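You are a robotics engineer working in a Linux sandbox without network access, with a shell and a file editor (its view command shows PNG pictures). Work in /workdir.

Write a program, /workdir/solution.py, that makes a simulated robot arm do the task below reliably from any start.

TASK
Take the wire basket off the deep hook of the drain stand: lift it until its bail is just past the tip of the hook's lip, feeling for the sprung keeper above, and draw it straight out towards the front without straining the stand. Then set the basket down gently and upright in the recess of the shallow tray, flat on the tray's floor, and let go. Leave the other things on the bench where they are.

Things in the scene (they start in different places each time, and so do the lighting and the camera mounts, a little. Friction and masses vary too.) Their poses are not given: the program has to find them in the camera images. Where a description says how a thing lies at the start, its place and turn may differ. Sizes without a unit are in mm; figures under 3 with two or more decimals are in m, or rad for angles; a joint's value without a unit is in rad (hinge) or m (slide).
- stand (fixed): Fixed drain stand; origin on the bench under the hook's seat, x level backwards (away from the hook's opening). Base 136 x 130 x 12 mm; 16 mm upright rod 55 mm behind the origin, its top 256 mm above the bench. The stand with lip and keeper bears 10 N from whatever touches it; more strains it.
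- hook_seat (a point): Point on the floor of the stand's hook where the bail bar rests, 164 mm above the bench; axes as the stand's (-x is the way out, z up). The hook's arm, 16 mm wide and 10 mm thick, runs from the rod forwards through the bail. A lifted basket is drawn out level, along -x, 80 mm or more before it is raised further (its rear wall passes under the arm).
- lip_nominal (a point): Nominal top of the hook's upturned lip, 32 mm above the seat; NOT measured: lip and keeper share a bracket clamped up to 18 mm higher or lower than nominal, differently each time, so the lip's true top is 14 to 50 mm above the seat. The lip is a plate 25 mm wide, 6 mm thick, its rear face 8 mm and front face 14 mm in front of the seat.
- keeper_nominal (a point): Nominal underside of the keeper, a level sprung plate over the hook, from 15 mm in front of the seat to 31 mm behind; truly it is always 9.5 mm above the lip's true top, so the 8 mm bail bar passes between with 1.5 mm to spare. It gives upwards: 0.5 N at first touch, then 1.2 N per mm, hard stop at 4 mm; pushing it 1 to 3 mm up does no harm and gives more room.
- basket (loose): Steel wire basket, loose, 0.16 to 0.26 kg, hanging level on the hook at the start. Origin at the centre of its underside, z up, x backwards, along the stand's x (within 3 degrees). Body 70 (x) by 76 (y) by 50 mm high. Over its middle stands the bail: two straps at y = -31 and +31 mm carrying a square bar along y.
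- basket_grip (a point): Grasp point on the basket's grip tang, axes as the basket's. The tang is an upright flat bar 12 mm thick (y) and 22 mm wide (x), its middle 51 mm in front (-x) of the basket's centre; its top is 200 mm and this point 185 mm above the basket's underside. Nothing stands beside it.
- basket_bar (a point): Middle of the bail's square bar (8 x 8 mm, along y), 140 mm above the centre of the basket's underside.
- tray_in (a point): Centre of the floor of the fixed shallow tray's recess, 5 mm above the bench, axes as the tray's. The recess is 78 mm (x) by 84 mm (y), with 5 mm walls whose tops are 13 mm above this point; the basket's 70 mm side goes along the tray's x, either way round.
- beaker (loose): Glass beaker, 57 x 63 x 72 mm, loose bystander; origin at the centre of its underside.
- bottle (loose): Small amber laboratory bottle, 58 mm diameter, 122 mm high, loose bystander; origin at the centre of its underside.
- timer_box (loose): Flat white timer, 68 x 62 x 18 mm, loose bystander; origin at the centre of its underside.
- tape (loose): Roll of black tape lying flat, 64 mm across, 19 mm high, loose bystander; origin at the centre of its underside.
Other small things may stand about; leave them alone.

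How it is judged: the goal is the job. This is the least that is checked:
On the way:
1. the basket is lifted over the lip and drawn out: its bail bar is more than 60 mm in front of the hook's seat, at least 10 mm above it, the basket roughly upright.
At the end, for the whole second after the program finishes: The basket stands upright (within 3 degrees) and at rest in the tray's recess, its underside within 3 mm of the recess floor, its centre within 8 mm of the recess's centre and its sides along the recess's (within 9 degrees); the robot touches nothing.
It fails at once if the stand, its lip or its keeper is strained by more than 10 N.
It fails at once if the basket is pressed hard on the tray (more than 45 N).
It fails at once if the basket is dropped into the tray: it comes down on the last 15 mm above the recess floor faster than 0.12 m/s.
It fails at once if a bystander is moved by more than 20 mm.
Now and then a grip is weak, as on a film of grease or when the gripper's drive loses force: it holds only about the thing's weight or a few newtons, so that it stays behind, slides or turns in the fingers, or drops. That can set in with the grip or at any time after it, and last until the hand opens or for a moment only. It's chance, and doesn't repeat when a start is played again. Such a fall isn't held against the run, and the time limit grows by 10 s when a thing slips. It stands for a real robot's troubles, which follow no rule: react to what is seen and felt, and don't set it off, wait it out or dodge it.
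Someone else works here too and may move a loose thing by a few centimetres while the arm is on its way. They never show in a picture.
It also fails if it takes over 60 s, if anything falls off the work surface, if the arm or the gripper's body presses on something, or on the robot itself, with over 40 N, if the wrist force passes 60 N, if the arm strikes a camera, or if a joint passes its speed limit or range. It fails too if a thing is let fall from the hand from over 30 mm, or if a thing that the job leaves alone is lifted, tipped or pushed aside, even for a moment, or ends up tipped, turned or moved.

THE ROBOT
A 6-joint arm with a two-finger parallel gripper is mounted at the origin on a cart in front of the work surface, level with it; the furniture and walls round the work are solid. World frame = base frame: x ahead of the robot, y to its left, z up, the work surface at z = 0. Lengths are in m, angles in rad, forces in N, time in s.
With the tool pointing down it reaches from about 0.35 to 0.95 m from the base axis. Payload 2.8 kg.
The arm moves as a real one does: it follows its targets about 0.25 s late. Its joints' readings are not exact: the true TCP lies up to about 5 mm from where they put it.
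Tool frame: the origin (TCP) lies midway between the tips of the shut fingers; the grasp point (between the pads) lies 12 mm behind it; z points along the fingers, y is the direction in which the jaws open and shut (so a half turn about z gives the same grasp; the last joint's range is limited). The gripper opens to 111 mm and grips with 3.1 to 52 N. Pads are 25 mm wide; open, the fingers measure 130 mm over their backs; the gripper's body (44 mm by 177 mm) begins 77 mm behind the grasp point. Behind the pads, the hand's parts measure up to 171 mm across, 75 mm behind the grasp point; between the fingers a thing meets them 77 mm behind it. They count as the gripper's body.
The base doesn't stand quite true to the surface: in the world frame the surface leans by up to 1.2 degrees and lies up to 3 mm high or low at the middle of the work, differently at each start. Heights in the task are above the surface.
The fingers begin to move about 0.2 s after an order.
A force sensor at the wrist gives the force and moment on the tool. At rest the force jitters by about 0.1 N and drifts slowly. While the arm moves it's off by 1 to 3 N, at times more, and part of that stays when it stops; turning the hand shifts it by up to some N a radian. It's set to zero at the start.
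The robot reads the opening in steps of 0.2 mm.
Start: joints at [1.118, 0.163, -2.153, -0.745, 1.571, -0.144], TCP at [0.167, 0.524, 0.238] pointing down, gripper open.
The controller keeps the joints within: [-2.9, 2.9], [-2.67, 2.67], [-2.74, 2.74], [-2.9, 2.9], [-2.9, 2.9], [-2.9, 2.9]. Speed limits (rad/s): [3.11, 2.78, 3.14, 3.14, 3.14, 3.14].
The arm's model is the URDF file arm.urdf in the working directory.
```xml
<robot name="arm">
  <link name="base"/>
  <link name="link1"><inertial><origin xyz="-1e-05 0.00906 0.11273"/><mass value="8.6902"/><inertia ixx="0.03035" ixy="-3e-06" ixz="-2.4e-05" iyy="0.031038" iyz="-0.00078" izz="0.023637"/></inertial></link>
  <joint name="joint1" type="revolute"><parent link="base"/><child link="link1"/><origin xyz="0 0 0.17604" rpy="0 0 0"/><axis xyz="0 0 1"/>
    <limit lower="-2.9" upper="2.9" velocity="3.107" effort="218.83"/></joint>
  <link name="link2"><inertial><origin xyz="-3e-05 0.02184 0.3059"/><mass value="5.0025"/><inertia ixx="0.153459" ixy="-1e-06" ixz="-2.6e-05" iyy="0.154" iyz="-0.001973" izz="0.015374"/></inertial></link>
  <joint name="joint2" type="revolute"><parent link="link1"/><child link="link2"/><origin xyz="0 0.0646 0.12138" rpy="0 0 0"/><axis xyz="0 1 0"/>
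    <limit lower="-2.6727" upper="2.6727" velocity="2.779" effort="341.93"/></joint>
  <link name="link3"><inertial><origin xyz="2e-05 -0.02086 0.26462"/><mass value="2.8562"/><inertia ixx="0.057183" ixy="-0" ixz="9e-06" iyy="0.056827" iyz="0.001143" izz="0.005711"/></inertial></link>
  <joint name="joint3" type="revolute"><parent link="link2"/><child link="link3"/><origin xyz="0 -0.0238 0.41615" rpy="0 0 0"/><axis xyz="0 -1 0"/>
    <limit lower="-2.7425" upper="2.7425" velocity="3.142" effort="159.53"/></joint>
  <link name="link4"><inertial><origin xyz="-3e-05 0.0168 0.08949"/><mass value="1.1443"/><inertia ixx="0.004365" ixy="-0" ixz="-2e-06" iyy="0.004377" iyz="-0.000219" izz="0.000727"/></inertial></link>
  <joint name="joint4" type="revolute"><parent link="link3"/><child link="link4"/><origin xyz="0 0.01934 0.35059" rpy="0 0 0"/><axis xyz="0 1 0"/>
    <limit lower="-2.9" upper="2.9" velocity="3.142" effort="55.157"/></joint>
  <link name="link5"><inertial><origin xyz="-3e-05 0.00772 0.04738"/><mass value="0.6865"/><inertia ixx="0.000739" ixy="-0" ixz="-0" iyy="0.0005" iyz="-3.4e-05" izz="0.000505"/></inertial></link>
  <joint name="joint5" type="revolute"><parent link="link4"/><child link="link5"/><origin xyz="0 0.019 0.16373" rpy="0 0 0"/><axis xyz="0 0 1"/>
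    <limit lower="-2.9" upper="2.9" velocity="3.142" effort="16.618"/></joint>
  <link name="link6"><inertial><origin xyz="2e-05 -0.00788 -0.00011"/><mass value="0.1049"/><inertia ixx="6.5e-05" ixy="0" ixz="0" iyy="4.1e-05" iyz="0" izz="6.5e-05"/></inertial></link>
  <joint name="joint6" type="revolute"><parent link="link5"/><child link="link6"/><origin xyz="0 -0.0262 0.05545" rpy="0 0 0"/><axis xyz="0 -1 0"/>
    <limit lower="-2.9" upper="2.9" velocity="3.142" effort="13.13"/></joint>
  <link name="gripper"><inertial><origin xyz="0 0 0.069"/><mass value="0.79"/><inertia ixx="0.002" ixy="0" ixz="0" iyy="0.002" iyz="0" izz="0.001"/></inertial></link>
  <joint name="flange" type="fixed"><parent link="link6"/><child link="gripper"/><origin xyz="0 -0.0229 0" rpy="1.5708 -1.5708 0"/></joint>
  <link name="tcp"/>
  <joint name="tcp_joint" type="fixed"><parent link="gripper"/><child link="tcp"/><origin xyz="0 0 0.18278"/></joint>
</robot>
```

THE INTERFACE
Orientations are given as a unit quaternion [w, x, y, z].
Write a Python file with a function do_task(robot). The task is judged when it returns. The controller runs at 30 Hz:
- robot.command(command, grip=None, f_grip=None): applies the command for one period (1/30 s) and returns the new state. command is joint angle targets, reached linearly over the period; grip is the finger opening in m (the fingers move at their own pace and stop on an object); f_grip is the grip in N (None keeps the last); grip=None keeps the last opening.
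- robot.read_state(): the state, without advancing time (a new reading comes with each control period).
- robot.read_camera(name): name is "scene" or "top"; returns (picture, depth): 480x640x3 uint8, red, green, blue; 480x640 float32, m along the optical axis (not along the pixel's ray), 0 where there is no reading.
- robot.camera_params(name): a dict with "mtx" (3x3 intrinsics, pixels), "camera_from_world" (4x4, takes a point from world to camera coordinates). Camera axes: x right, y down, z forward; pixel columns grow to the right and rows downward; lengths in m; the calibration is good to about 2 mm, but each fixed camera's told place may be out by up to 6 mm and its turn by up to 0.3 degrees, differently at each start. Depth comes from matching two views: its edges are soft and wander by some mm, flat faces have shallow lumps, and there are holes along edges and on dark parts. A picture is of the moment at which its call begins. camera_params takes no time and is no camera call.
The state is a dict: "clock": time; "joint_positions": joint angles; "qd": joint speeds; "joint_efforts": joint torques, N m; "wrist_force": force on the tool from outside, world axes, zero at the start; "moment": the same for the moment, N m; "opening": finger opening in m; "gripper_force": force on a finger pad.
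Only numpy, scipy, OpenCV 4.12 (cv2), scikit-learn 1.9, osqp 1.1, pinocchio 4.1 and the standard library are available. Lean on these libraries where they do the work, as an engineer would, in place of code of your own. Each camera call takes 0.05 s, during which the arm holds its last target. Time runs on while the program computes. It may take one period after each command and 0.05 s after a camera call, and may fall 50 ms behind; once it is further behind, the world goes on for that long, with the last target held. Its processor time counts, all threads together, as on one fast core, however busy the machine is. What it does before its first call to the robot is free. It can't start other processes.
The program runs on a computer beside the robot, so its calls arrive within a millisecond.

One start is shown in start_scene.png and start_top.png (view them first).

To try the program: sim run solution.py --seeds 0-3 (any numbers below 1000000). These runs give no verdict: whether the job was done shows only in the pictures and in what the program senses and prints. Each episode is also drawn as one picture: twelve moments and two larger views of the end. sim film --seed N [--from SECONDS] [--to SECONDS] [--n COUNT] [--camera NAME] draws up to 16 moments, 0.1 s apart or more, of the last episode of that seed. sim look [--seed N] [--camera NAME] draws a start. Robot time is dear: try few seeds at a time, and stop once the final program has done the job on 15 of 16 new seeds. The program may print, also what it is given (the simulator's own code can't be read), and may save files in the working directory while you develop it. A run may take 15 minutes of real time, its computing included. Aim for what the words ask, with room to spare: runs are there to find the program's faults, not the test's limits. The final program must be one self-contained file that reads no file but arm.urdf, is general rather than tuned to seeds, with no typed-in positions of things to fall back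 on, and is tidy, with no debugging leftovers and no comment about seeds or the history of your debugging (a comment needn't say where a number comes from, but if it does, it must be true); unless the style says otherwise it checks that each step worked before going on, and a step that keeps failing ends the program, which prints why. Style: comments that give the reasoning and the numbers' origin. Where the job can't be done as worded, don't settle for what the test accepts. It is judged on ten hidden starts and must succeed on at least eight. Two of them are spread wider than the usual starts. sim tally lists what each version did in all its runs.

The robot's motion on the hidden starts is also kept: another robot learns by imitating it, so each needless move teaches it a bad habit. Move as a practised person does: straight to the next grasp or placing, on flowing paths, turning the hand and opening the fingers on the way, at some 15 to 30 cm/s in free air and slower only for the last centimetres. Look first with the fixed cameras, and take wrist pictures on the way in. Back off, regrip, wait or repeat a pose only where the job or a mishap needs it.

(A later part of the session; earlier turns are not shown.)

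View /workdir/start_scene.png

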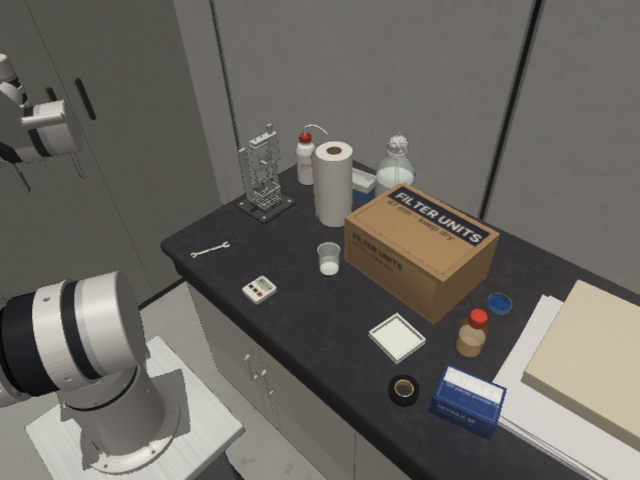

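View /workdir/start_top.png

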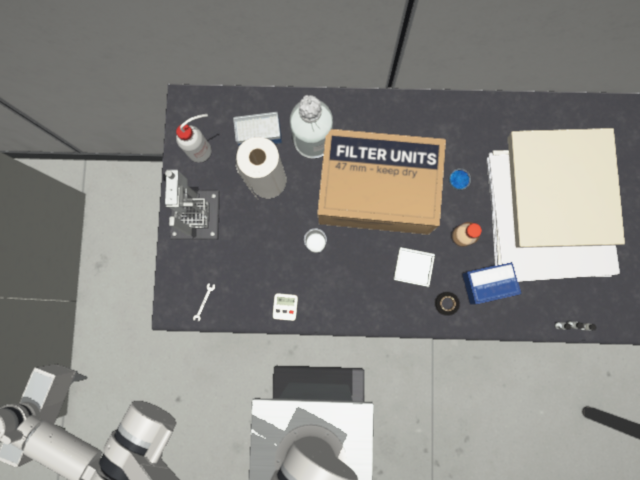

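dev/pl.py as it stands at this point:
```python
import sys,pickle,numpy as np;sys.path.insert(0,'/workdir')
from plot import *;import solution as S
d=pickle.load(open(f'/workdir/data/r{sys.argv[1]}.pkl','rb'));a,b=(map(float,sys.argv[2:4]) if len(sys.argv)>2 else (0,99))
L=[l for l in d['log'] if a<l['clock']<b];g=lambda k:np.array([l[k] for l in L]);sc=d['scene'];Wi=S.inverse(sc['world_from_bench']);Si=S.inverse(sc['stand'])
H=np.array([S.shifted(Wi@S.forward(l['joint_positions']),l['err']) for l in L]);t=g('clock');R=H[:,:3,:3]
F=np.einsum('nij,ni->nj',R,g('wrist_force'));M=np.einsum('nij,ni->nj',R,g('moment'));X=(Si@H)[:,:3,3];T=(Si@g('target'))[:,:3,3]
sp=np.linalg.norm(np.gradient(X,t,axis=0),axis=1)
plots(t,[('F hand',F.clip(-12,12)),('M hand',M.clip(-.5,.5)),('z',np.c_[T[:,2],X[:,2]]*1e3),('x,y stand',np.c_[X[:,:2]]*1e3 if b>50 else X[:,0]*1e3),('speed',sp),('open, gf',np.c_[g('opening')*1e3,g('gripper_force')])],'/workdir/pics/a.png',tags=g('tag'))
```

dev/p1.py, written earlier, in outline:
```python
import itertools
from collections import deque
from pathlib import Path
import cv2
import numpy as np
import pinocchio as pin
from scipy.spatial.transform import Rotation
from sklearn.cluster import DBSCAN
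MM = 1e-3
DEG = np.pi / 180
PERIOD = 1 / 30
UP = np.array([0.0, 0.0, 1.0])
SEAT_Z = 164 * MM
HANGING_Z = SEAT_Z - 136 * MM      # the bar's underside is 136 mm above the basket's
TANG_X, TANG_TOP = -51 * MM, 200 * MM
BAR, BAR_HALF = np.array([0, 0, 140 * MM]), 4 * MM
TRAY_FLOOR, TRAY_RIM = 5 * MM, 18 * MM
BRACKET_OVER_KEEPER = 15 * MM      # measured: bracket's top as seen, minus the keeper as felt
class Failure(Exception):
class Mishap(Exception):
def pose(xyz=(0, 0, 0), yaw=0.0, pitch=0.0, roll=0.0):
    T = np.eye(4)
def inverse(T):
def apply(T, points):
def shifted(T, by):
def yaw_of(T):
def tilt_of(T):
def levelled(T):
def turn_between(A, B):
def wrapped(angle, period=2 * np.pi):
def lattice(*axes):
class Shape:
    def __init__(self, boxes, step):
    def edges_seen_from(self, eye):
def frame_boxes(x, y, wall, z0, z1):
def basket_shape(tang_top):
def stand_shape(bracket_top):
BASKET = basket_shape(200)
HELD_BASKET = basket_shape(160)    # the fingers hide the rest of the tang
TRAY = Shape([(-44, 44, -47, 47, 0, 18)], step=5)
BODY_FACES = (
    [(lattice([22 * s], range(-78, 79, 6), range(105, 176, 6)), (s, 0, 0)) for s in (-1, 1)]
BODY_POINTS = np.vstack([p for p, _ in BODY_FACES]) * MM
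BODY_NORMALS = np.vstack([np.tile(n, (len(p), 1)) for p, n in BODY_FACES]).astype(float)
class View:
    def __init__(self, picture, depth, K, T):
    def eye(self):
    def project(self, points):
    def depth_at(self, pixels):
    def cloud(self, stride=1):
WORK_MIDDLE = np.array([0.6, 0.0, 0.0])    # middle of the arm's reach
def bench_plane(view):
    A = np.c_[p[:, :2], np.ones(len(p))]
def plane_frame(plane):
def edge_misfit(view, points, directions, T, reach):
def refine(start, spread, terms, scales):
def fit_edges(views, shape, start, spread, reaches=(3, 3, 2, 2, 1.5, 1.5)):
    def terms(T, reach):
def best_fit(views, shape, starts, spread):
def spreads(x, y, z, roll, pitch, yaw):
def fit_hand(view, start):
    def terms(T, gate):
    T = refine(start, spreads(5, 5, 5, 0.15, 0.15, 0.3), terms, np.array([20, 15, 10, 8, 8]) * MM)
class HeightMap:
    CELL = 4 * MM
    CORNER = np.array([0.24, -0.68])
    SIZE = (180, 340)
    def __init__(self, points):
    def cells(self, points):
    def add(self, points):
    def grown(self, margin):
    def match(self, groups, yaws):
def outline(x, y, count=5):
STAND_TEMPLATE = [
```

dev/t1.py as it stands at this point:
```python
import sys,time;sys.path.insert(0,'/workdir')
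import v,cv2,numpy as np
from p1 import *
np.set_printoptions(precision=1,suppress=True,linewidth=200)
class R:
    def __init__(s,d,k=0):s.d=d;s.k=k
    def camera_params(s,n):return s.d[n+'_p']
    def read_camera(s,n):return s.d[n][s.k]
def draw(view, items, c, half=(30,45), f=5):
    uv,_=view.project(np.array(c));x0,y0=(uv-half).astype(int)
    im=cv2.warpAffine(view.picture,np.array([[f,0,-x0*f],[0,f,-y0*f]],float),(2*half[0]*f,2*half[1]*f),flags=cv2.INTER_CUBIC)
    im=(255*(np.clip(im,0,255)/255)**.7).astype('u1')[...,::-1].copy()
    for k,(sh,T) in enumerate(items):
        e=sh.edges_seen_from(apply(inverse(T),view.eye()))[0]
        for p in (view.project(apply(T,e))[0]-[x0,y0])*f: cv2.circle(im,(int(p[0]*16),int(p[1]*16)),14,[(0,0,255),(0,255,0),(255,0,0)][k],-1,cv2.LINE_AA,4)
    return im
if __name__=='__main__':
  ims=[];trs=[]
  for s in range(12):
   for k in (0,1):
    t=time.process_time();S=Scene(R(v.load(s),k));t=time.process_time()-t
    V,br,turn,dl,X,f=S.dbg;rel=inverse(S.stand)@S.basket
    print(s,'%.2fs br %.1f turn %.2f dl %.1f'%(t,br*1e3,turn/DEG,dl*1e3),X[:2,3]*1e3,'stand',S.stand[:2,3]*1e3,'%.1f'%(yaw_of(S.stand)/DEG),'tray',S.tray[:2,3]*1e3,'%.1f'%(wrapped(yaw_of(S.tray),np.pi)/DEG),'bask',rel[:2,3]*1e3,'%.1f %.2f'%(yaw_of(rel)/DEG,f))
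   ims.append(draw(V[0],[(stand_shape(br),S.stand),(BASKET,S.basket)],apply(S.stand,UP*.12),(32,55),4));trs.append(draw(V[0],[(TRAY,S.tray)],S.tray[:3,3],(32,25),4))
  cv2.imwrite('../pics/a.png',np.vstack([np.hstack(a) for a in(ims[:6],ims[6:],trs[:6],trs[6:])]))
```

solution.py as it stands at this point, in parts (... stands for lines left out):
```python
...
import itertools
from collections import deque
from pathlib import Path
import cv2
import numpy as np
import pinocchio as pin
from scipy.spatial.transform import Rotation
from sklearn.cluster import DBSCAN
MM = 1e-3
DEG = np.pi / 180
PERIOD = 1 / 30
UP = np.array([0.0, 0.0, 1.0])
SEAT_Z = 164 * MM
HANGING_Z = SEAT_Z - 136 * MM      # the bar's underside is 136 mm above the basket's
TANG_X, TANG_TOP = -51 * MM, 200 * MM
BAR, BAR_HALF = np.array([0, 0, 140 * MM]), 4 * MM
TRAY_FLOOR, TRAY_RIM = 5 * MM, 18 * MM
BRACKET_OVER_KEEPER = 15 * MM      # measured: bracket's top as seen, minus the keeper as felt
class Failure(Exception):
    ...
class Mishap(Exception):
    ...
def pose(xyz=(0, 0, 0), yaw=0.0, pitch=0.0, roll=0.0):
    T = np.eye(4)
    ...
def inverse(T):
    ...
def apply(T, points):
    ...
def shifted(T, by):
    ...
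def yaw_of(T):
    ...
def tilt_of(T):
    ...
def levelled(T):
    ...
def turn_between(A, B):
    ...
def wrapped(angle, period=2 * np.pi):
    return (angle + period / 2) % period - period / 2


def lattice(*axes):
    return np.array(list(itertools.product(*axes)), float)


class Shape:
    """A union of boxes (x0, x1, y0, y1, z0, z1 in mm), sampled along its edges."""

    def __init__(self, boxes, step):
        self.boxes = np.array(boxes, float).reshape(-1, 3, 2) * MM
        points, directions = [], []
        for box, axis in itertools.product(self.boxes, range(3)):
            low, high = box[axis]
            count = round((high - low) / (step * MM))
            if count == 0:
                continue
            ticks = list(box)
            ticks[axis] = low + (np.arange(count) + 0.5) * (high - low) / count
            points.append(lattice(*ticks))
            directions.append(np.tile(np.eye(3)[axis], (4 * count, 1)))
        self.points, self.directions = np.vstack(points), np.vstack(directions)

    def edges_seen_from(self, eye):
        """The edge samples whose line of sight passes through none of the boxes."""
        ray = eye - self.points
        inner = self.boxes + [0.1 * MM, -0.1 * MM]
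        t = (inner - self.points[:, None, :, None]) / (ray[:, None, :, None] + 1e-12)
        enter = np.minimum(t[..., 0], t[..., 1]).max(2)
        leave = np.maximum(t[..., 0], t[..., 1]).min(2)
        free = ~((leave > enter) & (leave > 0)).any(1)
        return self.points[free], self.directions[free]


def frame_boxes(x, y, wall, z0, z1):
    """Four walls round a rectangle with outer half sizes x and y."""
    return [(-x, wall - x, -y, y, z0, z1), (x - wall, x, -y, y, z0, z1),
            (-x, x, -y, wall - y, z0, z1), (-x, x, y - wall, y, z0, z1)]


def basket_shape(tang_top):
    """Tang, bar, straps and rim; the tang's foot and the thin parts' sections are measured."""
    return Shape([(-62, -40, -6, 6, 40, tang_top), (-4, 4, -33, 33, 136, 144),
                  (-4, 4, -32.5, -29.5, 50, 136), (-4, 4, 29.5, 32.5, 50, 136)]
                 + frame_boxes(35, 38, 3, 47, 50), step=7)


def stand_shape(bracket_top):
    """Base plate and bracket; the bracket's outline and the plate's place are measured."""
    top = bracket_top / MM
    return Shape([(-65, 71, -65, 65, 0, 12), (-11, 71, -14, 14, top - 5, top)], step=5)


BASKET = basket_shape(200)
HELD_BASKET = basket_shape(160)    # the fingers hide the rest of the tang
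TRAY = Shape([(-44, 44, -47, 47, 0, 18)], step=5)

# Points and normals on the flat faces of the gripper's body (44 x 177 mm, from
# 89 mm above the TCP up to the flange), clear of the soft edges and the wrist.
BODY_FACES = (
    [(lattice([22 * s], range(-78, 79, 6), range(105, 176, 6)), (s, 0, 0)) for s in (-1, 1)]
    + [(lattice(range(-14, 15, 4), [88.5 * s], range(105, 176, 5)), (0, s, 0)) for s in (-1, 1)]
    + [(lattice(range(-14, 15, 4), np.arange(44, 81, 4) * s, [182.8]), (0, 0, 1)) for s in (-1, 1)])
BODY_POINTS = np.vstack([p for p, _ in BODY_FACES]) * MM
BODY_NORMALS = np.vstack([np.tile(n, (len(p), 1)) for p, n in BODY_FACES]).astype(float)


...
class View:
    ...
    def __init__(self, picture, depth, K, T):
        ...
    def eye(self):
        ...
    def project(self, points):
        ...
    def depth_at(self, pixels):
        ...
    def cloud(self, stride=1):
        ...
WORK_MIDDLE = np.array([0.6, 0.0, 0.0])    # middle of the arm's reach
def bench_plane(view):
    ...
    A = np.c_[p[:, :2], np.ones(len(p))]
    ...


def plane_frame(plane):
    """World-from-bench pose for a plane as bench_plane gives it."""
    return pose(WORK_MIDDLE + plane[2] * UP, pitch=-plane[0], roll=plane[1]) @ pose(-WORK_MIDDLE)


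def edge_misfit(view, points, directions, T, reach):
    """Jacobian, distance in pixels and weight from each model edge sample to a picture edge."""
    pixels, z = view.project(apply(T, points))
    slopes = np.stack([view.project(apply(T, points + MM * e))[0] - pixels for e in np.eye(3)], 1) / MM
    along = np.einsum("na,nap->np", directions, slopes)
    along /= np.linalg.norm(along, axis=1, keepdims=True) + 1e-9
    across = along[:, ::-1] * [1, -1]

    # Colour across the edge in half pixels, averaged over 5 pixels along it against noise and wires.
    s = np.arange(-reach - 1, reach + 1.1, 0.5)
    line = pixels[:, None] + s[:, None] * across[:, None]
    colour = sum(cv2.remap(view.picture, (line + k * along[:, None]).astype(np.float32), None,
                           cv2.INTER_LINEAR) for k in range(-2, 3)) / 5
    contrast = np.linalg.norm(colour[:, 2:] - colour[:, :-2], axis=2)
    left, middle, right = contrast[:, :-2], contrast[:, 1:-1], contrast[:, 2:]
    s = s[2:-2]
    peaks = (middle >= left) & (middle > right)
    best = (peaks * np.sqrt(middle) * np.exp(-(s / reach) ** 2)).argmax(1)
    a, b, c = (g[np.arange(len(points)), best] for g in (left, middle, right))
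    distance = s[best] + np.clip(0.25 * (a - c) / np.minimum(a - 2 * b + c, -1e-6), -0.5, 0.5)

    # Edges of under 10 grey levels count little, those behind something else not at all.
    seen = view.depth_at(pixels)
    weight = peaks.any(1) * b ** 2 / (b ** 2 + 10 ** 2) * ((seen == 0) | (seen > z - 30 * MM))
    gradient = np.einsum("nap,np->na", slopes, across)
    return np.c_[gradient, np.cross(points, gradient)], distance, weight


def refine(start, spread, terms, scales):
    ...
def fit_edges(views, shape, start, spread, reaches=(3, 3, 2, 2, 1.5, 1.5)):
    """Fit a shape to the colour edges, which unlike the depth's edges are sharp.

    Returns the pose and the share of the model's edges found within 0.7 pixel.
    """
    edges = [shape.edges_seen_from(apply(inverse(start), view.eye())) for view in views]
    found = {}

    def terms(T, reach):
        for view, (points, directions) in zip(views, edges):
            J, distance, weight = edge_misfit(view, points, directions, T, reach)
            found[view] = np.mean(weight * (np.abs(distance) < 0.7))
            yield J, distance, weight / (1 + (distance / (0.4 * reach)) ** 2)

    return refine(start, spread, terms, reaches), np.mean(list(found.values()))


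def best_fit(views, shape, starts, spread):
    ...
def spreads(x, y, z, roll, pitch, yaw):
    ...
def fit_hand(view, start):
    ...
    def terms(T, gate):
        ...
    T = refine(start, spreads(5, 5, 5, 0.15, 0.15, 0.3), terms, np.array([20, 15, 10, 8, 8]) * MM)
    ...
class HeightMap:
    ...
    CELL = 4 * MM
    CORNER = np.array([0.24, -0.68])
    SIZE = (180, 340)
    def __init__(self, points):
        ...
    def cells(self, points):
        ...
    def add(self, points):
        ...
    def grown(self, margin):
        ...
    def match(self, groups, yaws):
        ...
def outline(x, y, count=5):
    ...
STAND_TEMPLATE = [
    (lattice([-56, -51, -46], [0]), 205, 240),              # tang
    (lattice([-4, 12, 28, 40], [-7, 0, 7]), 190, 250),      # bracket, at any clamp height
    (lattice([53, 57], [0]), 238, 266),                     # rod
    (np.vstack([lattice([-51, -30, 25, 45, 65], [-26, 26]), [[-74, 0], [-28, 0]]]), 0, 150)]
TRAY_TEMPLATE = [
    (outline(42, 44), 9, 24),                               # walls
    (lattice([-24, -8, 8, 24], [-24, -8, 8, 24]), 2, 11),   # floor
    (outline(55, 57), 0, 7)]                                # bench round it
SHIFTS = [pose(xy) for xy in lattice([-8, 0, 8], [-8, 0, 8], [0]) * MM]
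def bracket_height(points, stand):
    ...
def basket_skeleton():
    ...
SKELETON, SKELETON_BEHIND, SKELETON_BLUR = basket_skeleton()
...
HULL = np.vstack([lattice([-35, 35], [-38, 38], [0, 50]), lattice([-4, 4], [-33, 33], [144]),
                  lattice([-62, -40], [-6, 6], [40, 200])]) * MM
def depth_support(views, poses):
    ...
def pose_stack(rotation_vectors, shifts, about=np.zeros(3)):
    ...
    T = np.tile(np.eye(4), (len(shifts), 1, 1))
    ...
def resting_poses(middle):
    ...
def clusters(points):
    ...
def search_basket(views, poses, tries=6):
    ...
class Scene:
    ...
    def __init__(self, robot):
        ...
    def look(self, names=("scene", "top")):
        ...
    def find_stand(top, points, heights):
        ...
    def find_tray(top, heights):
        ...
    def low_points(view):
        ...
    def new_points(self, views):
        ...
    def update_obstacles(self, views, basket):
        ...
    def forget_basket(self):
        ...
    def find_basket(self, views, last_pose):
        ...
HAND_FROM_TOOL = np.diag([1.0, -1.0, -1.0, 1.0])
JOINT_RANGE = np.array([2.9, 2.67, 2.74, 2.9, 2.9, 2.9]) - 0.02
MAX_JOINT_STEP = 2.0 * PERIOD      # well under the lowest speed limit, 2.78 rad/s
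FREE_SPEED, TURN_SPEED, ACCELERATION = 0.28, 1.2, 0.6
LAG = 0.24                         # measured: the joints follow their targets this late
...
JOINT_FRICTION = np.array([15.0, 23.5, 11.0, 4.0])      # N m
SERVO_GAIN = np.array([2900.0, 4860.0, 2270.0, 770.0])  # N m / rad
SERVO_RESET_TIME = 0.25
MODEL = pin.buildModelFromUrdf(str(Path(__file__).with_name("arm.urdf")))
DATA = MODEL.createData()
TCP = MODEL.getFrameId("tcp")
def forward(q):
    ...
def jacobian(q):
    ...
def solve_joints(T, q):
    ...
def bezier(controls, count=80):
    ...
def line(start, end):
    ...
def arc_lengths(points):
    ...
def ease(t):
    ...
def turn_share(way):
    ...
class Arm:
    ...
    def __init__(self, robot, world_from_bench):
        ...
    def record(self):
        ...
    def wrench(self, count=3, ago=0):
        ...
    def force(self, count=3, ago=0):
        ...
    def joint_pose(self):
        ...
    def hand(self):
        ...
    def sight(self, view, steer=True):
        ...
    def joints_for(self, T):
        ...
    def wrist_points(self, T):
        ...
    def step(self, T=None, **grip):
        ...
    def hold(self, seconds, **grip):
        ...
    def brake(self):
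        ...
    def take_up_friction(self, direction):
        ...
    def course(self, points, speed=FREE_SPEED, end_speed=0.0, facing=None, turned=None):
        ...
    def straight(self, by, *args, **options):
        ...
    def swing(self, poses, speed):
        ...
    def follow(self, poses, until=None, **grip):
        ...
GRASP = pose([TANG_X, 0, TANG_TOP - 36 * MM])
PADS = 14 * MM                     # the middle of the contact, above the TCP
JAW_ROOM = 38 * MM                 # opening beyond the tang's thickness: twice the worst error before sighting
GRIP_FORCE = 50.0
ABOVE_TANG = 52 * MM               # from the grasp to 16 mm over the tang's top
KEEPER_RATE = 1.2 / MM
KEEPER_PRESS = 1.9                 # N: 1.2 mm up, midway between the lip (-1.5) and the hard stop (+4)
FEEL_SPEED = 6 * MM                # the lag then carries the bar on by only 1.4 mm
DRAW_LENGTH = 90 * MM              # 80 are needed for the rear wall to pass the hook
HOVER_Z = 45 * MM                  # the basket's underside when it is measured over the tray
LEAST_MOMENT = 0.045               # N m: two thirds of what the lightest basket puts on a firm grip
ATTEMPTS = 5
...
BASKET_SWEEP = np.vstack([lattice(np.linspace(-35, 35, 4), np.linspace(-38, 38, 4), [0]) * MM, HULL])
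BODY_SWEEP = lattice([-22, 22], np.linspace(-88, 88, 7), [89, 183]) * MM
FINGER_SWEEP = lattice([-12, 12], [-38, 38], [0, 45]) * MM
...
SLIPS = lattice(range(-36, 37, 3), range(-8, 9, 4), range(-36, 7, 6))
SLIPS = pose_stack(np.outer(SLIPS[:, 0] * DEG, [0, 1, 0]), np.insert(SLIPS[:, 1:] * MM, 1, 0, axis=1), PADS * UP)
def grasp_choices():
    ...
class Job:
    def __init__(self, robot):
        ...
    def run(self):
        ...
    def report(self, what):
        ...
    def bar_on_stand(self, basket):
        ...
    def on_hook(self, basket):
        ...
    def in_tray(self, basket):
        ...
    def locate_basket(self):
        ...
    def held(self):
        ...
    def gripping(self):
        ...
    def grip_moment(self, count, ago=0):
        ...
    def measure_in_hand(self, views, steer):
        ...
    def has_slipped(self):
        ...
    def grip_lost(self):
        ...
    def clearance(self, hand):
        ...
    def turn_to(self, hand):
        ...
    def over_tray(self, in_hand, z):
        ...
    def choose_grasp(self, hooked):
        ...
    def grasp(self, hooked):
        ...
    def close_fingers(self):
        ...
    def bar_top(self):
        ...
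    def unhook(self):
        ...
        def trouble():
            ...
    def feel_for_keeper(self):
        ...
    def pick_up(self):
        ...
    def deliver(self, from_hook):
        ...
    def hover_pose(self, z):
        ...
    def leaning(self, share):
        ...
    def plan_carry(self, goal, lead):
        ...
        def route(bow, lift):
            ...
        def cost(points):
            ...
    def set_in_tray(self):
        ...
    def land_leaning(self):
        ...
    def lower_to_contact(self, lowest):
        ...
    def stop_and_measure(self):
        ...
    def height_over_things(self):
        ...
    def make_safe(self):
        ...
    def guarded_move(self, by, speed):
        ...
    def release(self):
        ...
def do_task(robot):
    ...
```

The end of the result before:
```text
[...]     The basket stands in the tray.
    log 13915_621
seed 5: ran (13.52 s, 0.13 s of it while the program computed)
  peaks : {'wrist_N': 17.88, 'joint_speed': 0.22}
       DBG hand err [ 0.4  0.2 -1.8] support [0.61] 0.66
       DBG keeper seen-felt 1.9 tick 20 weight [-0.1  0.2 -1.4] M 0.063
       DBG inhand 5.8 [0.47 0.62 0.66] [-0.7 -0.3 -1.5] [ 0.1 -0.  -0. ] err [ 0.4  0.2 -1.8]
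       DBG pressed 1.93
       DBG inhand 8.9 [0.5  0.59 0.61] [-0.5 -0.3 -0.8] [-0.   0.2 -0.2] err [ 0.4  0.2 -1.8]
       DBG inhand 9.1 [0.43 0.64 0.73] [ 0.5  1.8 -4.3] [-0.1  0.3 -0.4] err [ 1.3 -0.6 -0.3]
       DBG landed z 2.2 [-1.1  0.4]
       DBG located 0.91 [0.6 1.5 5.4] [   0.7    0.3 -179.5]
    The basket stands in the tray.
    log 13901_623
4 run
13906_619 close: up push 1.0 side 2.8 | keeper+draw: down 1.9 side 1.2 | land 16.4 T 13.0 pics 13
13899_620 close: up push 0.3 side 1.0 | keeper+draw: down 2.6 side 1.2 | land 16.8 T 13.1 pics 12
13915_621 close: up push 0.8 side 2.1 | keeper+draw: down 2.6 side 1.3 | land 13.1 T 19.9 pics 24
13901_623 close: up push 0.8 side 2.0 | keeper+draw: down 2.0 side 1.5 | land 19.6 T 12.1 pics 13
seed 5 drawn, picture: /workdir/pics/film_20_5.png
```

```bash
cd /workdir/dev; python pl.py 13915_621 6 20; sim film --seed 4 --from 8 --to 20 --n 12
```

View /workdir/pics/a.png

```text
picture: /workdir/dev/pics/part_0_4.png
```

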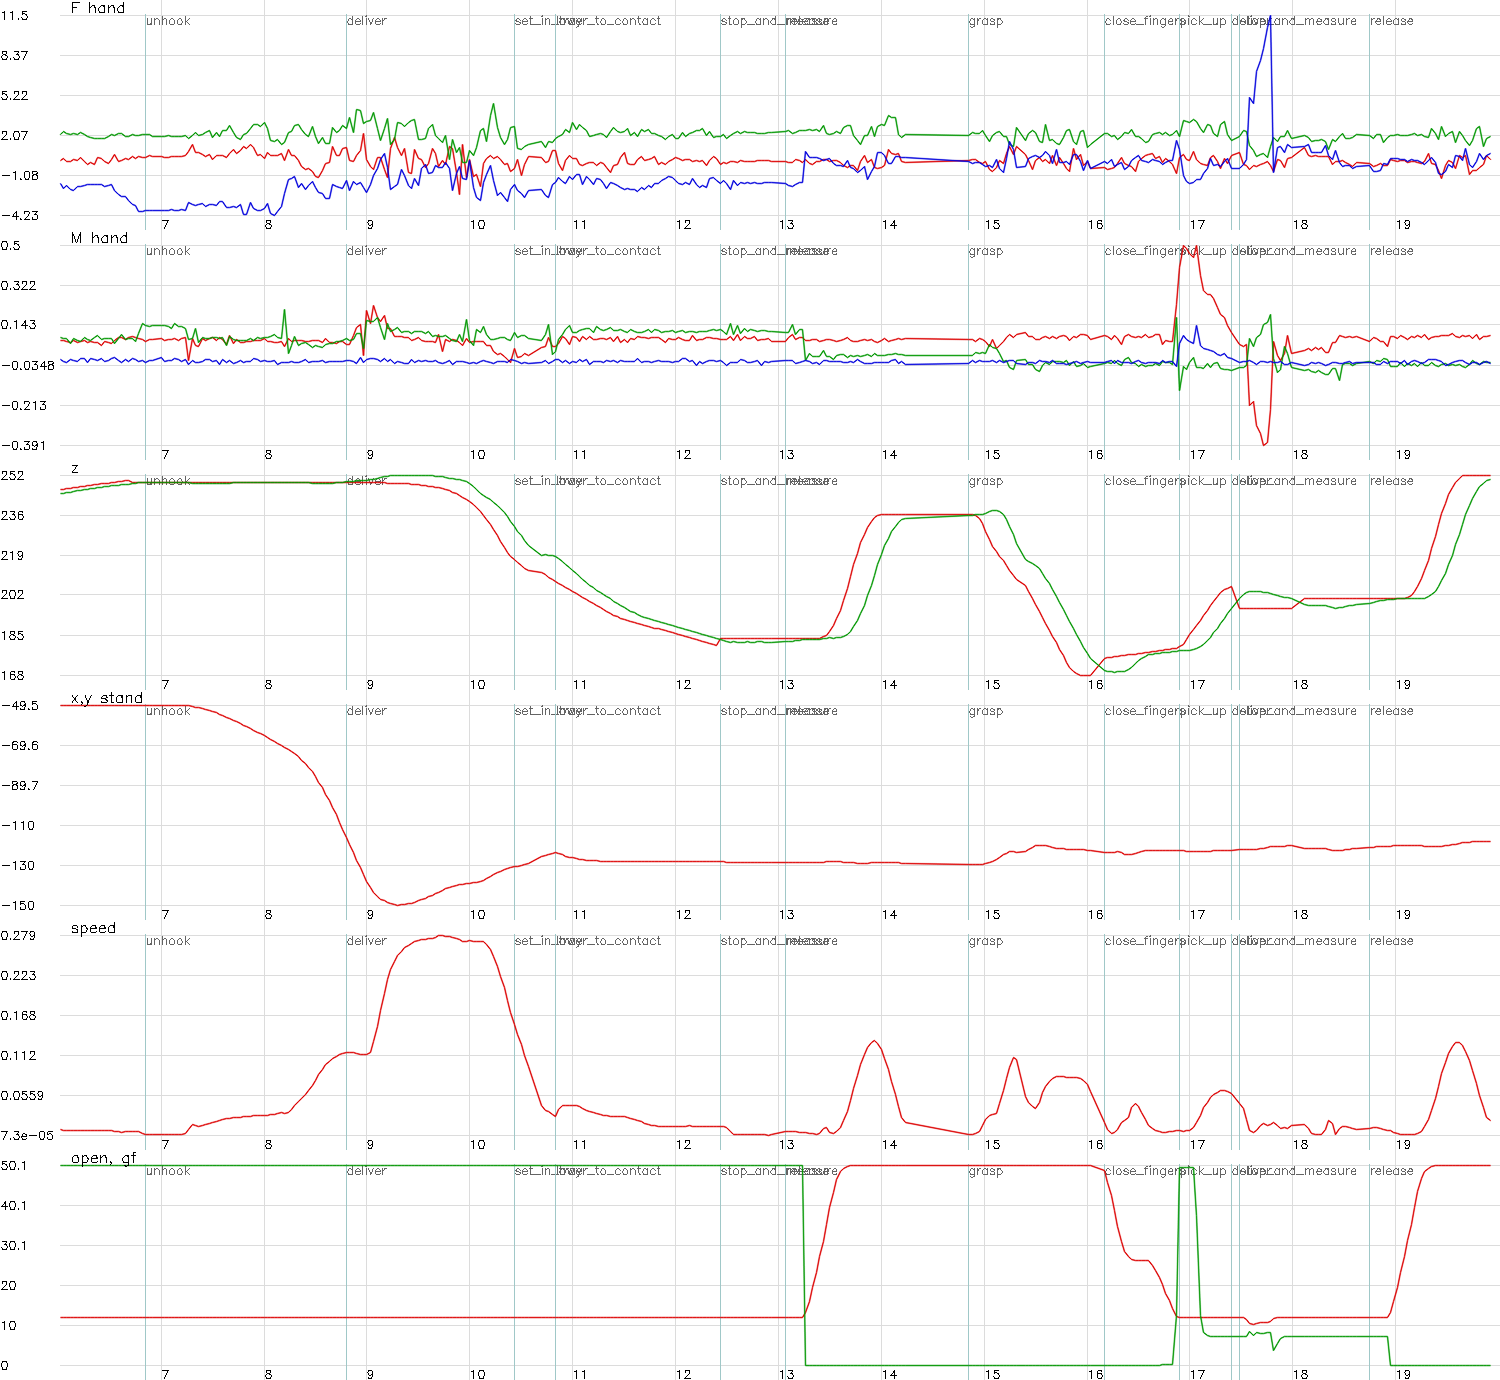

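```bash
cd /workdir/dev; rm -rf pics; cat > h.py <<'E'
import sys,pickle,glob,numpy as np,cv2;sys.path.insert(0,'/workdir')
from solution import *
from t1 import draw
np.set_printoptions(precision=2,suppress=True,linewidth=220)
def cases(files,tags=('set_in_tray','measure_in_hand','has_slipped')):
  for f in files:
    d=pickle.load(open(f,'rb'));sc=d['scene'];Wi=inverse(sc['world_from_bench']);L=d['log'];P=d['pics']
    G=[l['in_hand'] for l in L if l['in_hand'] is not None][0]
    tend=min([l['clock'] for l in L if l['tag'] in('release','stop_and_measure')])
    for i,(nm,tag,st,p) in enumerate(P):
        if nm=='scene' and tag in tags and st['clock']<tend:
            V=[View(*p,*sc['cameras'][nm])]
            if tag!='has_slipped':V.append(View(*P[i+1][3],*sc['cameras']['top']))
            l=[l for l in L if l['clock']<=st['clock']][-1];J=Wi@forward(st['joint_positions']);H=fit_hand(V[0],shifted(J,l['err']))
            yield f[-13:-4],tag,V,shifted(J,(H-J)[:3,3]),G,l,sc
if __name__=='__main__':
  ims=[]
  for n,tag,V,H,G,l,sc in cases(sorted(glob.glob('../data/r*.pkl'))):
    B=H@G;T,f=fit_edges(V,HELD_BASKET,B,spreads(3,1.5,3,.3,1,.5));print(n,tag,(inverse(B)@T)[:3,3]*1e3,f)
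    if tag!='has_slipped' and len(ims)<6 and n[:3]=='139':
        ims.append(np.vstack([draw(V[0],[],apply(B,np.array([-.015,0,.08])),(32,40),6),draw(V[0],[(HELD_BASKET,B)],apply(B,np.array([-.015,0,.08])),(32,40),6),draw(V[1],[(HELD_BASKET,B)],apply(B,np.array([0,0,.08])),(32,26),6)]))
  cv2.imwrite('../pics/a.png',np.hstack(ims))
E
python h.py
```

View /workdir/pics/a.png

```text
13646_511 measure_in_hand [-0.16 -1.78  0.16] 0.40781608
13646_512 measure_in_hand [ 0.83  0.46 -1.33] 0.39638692
13899_620 has_slipped [ 1.11 -0.51 -0.78] 0.34494075
13899_620 set_in_tray [-0.31  0.22 -3.19] 0.3363608
13901_623 has_slipped [-0.66 -0.32 -1.55] 0.4673977
13901_623 has_slipped [-0.54 -0.27 -0.75] 0.50465167
13901_623 set_in_tray [ 0.53  1.81 -4.33] 0.4262772
13906_619 has_slipped [-0.72  0.22  0.59] 0.54776895
13906_619 has_slipped [-0.2   0.29  0.3 ] 0.6072277
13906_619 set_in_tray [ 1.7   1.13 -0.88] 0.42716083
13915_621 has_slipped [-1.02 -0.28 -1.16] 0.5110331
13915_621 set_in_tray [ 0.15 -0.17 -3.42] 0.40097034
```

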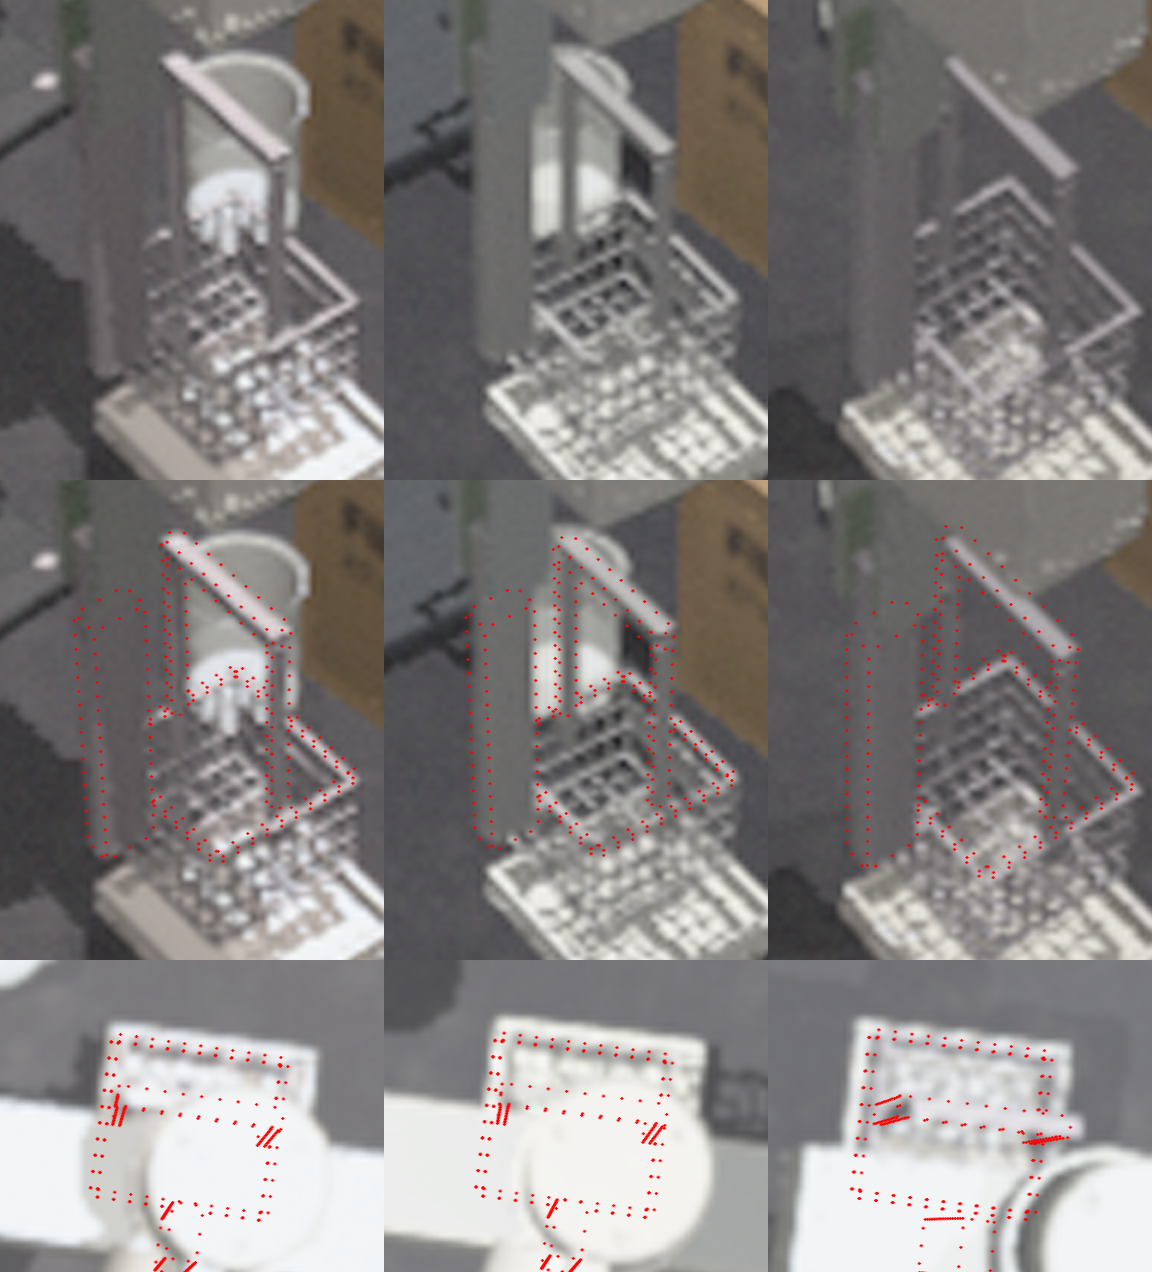

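```bash
cd /workdir; python - <<'E'
s=open('solution.py').read()
def rep(a,b,n=1):
    global s
    assert s.count(a)>=1,a
    s=s.replace(a,b)
a=s.index('class Shape:');b=s.index('def frame_boxes')
s=s[:a]+'''class Shape:
    """A union of boxes, sampled along its edges.

    Each box is (x0, x1, y0, y1, z0, z1, spacing of the samples), in mm.
    """

    def __init__(self, boxes):
        boxes = np.array(boxes, float) * MM
        self.boxes = boxes[:, :6].reshape(-1, 3, 2)
        points, normals = [], []
        for (box, spacing), axis in itertools.product(zip(self.boxes, boxes[:, 6]), range(3)):
            low, high = box[axis]
            count = int((high - low) / spacing + 0.4)
            across = np.delete(np.eye(3), axis, axis=0)
            for sides, k in itertools.product(itertools.product((-1, 1), repeat=2), range(count)):
                faces = across * np.array(sides)[:, None]
                point = box.mean(1) + faces.sum(0) * np.ptp(box, axis=1) / 2
                point[axis] = low + (k + 0.5) * (high - low) / count
                points.append(point)
                normals.append(faces)
        self.points, self.normals = np.array(points), np.array(normals)

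    def edges_seen(self, view, T):
        """Visible edge samples: point, direction, and the way to the brighter side (or zero).

        The light comes from above, so a face that looks up is brighter than what borders it.
        """
        ray = apply(inverse(T), view.eye()) - self.points
        inner = self.boxes + [0.1 * MM, -0.1 * MM]
        t = (inner - self.points[:, None, :, None]) / (ray[:, None, :, None] + 1e-12)
        enter = np.minimum(t[..., 0], t[..., 1]).max(2)
        leave = np.maximum(t[..., 0], t[..., 1]).min(2)
        free = ~((leave > enter) & (leave > 0)).any(1)
        normals = self.normals[free]
        looks_up = normals @ T[2, :3] > 0.75
        brighter = -(looks_up[..., None] * normals[:, ::-1]).sum(1)
        return self.points[free], np.cross(normals[:, 0], normals[:, 1]), brighter


'''+s[b:]
a=s.index('def frame_boxes');b=s.index('# Points and normals on the flat')
s=s[:a]+'''def basket_shape(tang_top):
    """Tang, bar, straps and rim; the tang's foot and the thin parts' sections are measured.

    The bar is sampled densely: unlike the rim it cannot be mistaken for the next wire down.
    """
    return Shape([(-62, -40, -6, 6, 40, tang_top, 7), (-4, 4, -33, 33, 136, 144, 3),
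                  (-4, 4, -32.5, -29.5, 50, 136, 10), (-4, 4, 29.5, 32.5, 50, 136, 10),
                  (-35, -32, -38, 38, 47, 50, 9), (32, 35, -38, 38, 47, 50, 9),
                  (-35, 35, -38, -35, 47, 50, 9), (-35, 35, 35, 38, 47, 50, 9)])


def stand_shape(bracket_top):
    """Base plate and bracket; the bracket's outline and the plate's place are measured."""
    top = bracket_top / MM
    return Shape([(-65, 71, -65, 65, 0, 12, 5), (-11, 71, -14, 14, top - 5, top, 5)])


BASKET = basket_shape(200)
HELD_BASKET = basket_shape(160)    # the fingers hide the rest of the tang
TRAY = Shape([(-44, 44, -47, 47, 0, 18, 5)])

'''+s[b:]
rep('def edge_misfit(view, points, directions, T, reach):','def edge_misfit(view, points, directions, brighter, T, reach):')
rep('''    across = along[:, ::-1] * [1, -1]
''','''    across = along[:, ::-1] * [1, -1]
    gradient = np.einsum("nap,np->na", slopes, across)
''')
rep('''    contrast = np.linalg.norm(colour[:, 2:] - colour[:, :-2], axis=2)
''','''    change = colour[:, 2:] - colour[:, :-2]
    wrong_way = change.sum(2) * (gradient * brighter).sum(1, keepdims=True) < 0
    contrast = np.linalg.norm(change, axis=2) * np.where(wrong_way, 0.05, 1)
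''')
rep('''    gradient = np.einsum("nap,np->na", slopes, across)
    return np.c_''','''    return np.c_''')
rep('[shape.edges_seen_from(apply(inverse(start), view.eye())) for view in views]','[shape.edges_seen(view, start) for view in views]')
rep('''for view, (points, directions) in zip(views, edges):
            J, distance, weight = edge_misfit(view, points, directions, T, reach)''','''for view, samples in zip(views, edges):
            J, distance, weight = edge_misfit(view, *samples, T, reach)''')
open('solution.py','w').write(s)
E
cd dev; rm p1.py p2.py; sed -i 's/from p1 import/from solution import/; s/sh.edges_seen_from(apply(inverse(T),view.eye()))/sh.edges_seen(view,T)/' t1.py
cat > i.py <<'E'
from h import *
import time
for n,tag,V,H,G,l,sc in cases(sorted(glob.glob('../data/r*.pkl'))):
    V=V[:1];B=H@G;t=time.process_time();T,f=fit_edges(V,HELD_BASKET,B,spreads(3,1.5,3,.3,1,.5));t=time.process_time()-t;o=depth_support(V,T[None])[0]
    C=H@SLIPS@G;su=depth_support(V,C);alt=[]
    for k in np.argsort(-su)[:40]:
        A,g=fit_edges(V,HELD_BASKET,C[k],spreads(5,2,5,.5,3,.5))
        if np.linalg.norm(apply(A,HULL)-apply(T,HULL),axis=1).max()>.005:alt.append((g,depth_support(V,A[None])[0],*((inverse(T)@A)[:3,3]*1e3)))
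    print(n,tag[:6],(inverse(B)@T)[:3,3]*1e3,turn_between(B,T)/DEG,'%.2f %.2f max %.2f'%(f,o,su.max()),'alt',np.array(max(alt,key=lambda a:a[0]+a[1])) if alt else '','%.0fms'%(t*1e3))
E
export OMP_NUM_THREADS=1 OPENBLAS_NUM_THREADS=1; python i.py
```

```text
13646_511 measur [-0.47 -0.24 -2.35] [ 0.04  0.03 -0.1 ] 0.50 0.55 max 0.66 alt [ 0.52  0.47  2.34  2.21 -4.37] 5ms
13646_512 measur [-0.17  0.21 -0.72] [ 0.06  0.05 -0.1 ] 0.51 0.44 max 0.50 alt [ 0.51  0.51 -3.51 -1.28  4.07] 4ms
13899_620 has_sl [ 0.68 -0.34 -1.17] [ 0.07  0.49 -0.01] 0.30 0.52 max 0.59 alt [ 0.28  0.47  6.74 -0.4   0.33] 4ms
13899_620 set_in [-1.25 -0.48 -2.18] [ 0.01  0.36 -0.22] 0.45 0.58 max 0.59 alt [ 0.42  0.51 -9.46  0.98 -2.18] 4ms
13901_623 has_sl [-0.61 -0.17 -1.92] [ 0.15  0.54 -0.07] 0.38 0.56 max 0.66 alt [ 0.4   0.64  2.27  1.29 -1.59] 4ms
13901_623 has_sl [-0.52 -0.3  -0.83] [-0.03  0.22 -0.27] 0.53 0.57 max 0.61 alt [ 0.53  0.48  3.39  1.93 -3.79] 4ms
13901_623 set_in [-0.36 -0.09 -1.63] [ 0.07  0.03 -0.25] 0.58 0.73 max 0.73 alt [  0.54   0.69 -10.05   0.47  -1.14] 4ms
13906_619 has_sl [-0.62 -0.01  0.06] [ 0.06  0.33 -0.45] 0.52 0.61 max 0.66 alt [  0.39   0.63  -1.54  -0.64 -14.72] 4ms
13906_619 has_sl [-0.11  0.31  0.61] [-0.01  0.26 -0.16] 0.61 0.61 max 0.64 alt [ 0.51  0.64  6.08 -1.06  2.46] 4ms
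13906_619 set_in [0.8  0.12 0.62] [-0.08  0.09 -0.29] 0.61 0.58 max 0.68 alt [ 0.41  0.66 -5.95 -0.28 -9.49] 4ms
13915_621 has_sl [-0.96 -0.37 -1.59] [-0.01  0.28 -0.21] 0.48 0.56 max 0.61 alt [ 0.42  0.59 -4.06  0.88 -2.11] 4ms
13915_621 set_in [-0.35 -1.05 -3.03] [-0.07  0.12 -0.46] 0.47 0.49 max 0.58 alt [ 0.5   0.41  2.17  2.46 -5.39] 4ms
```

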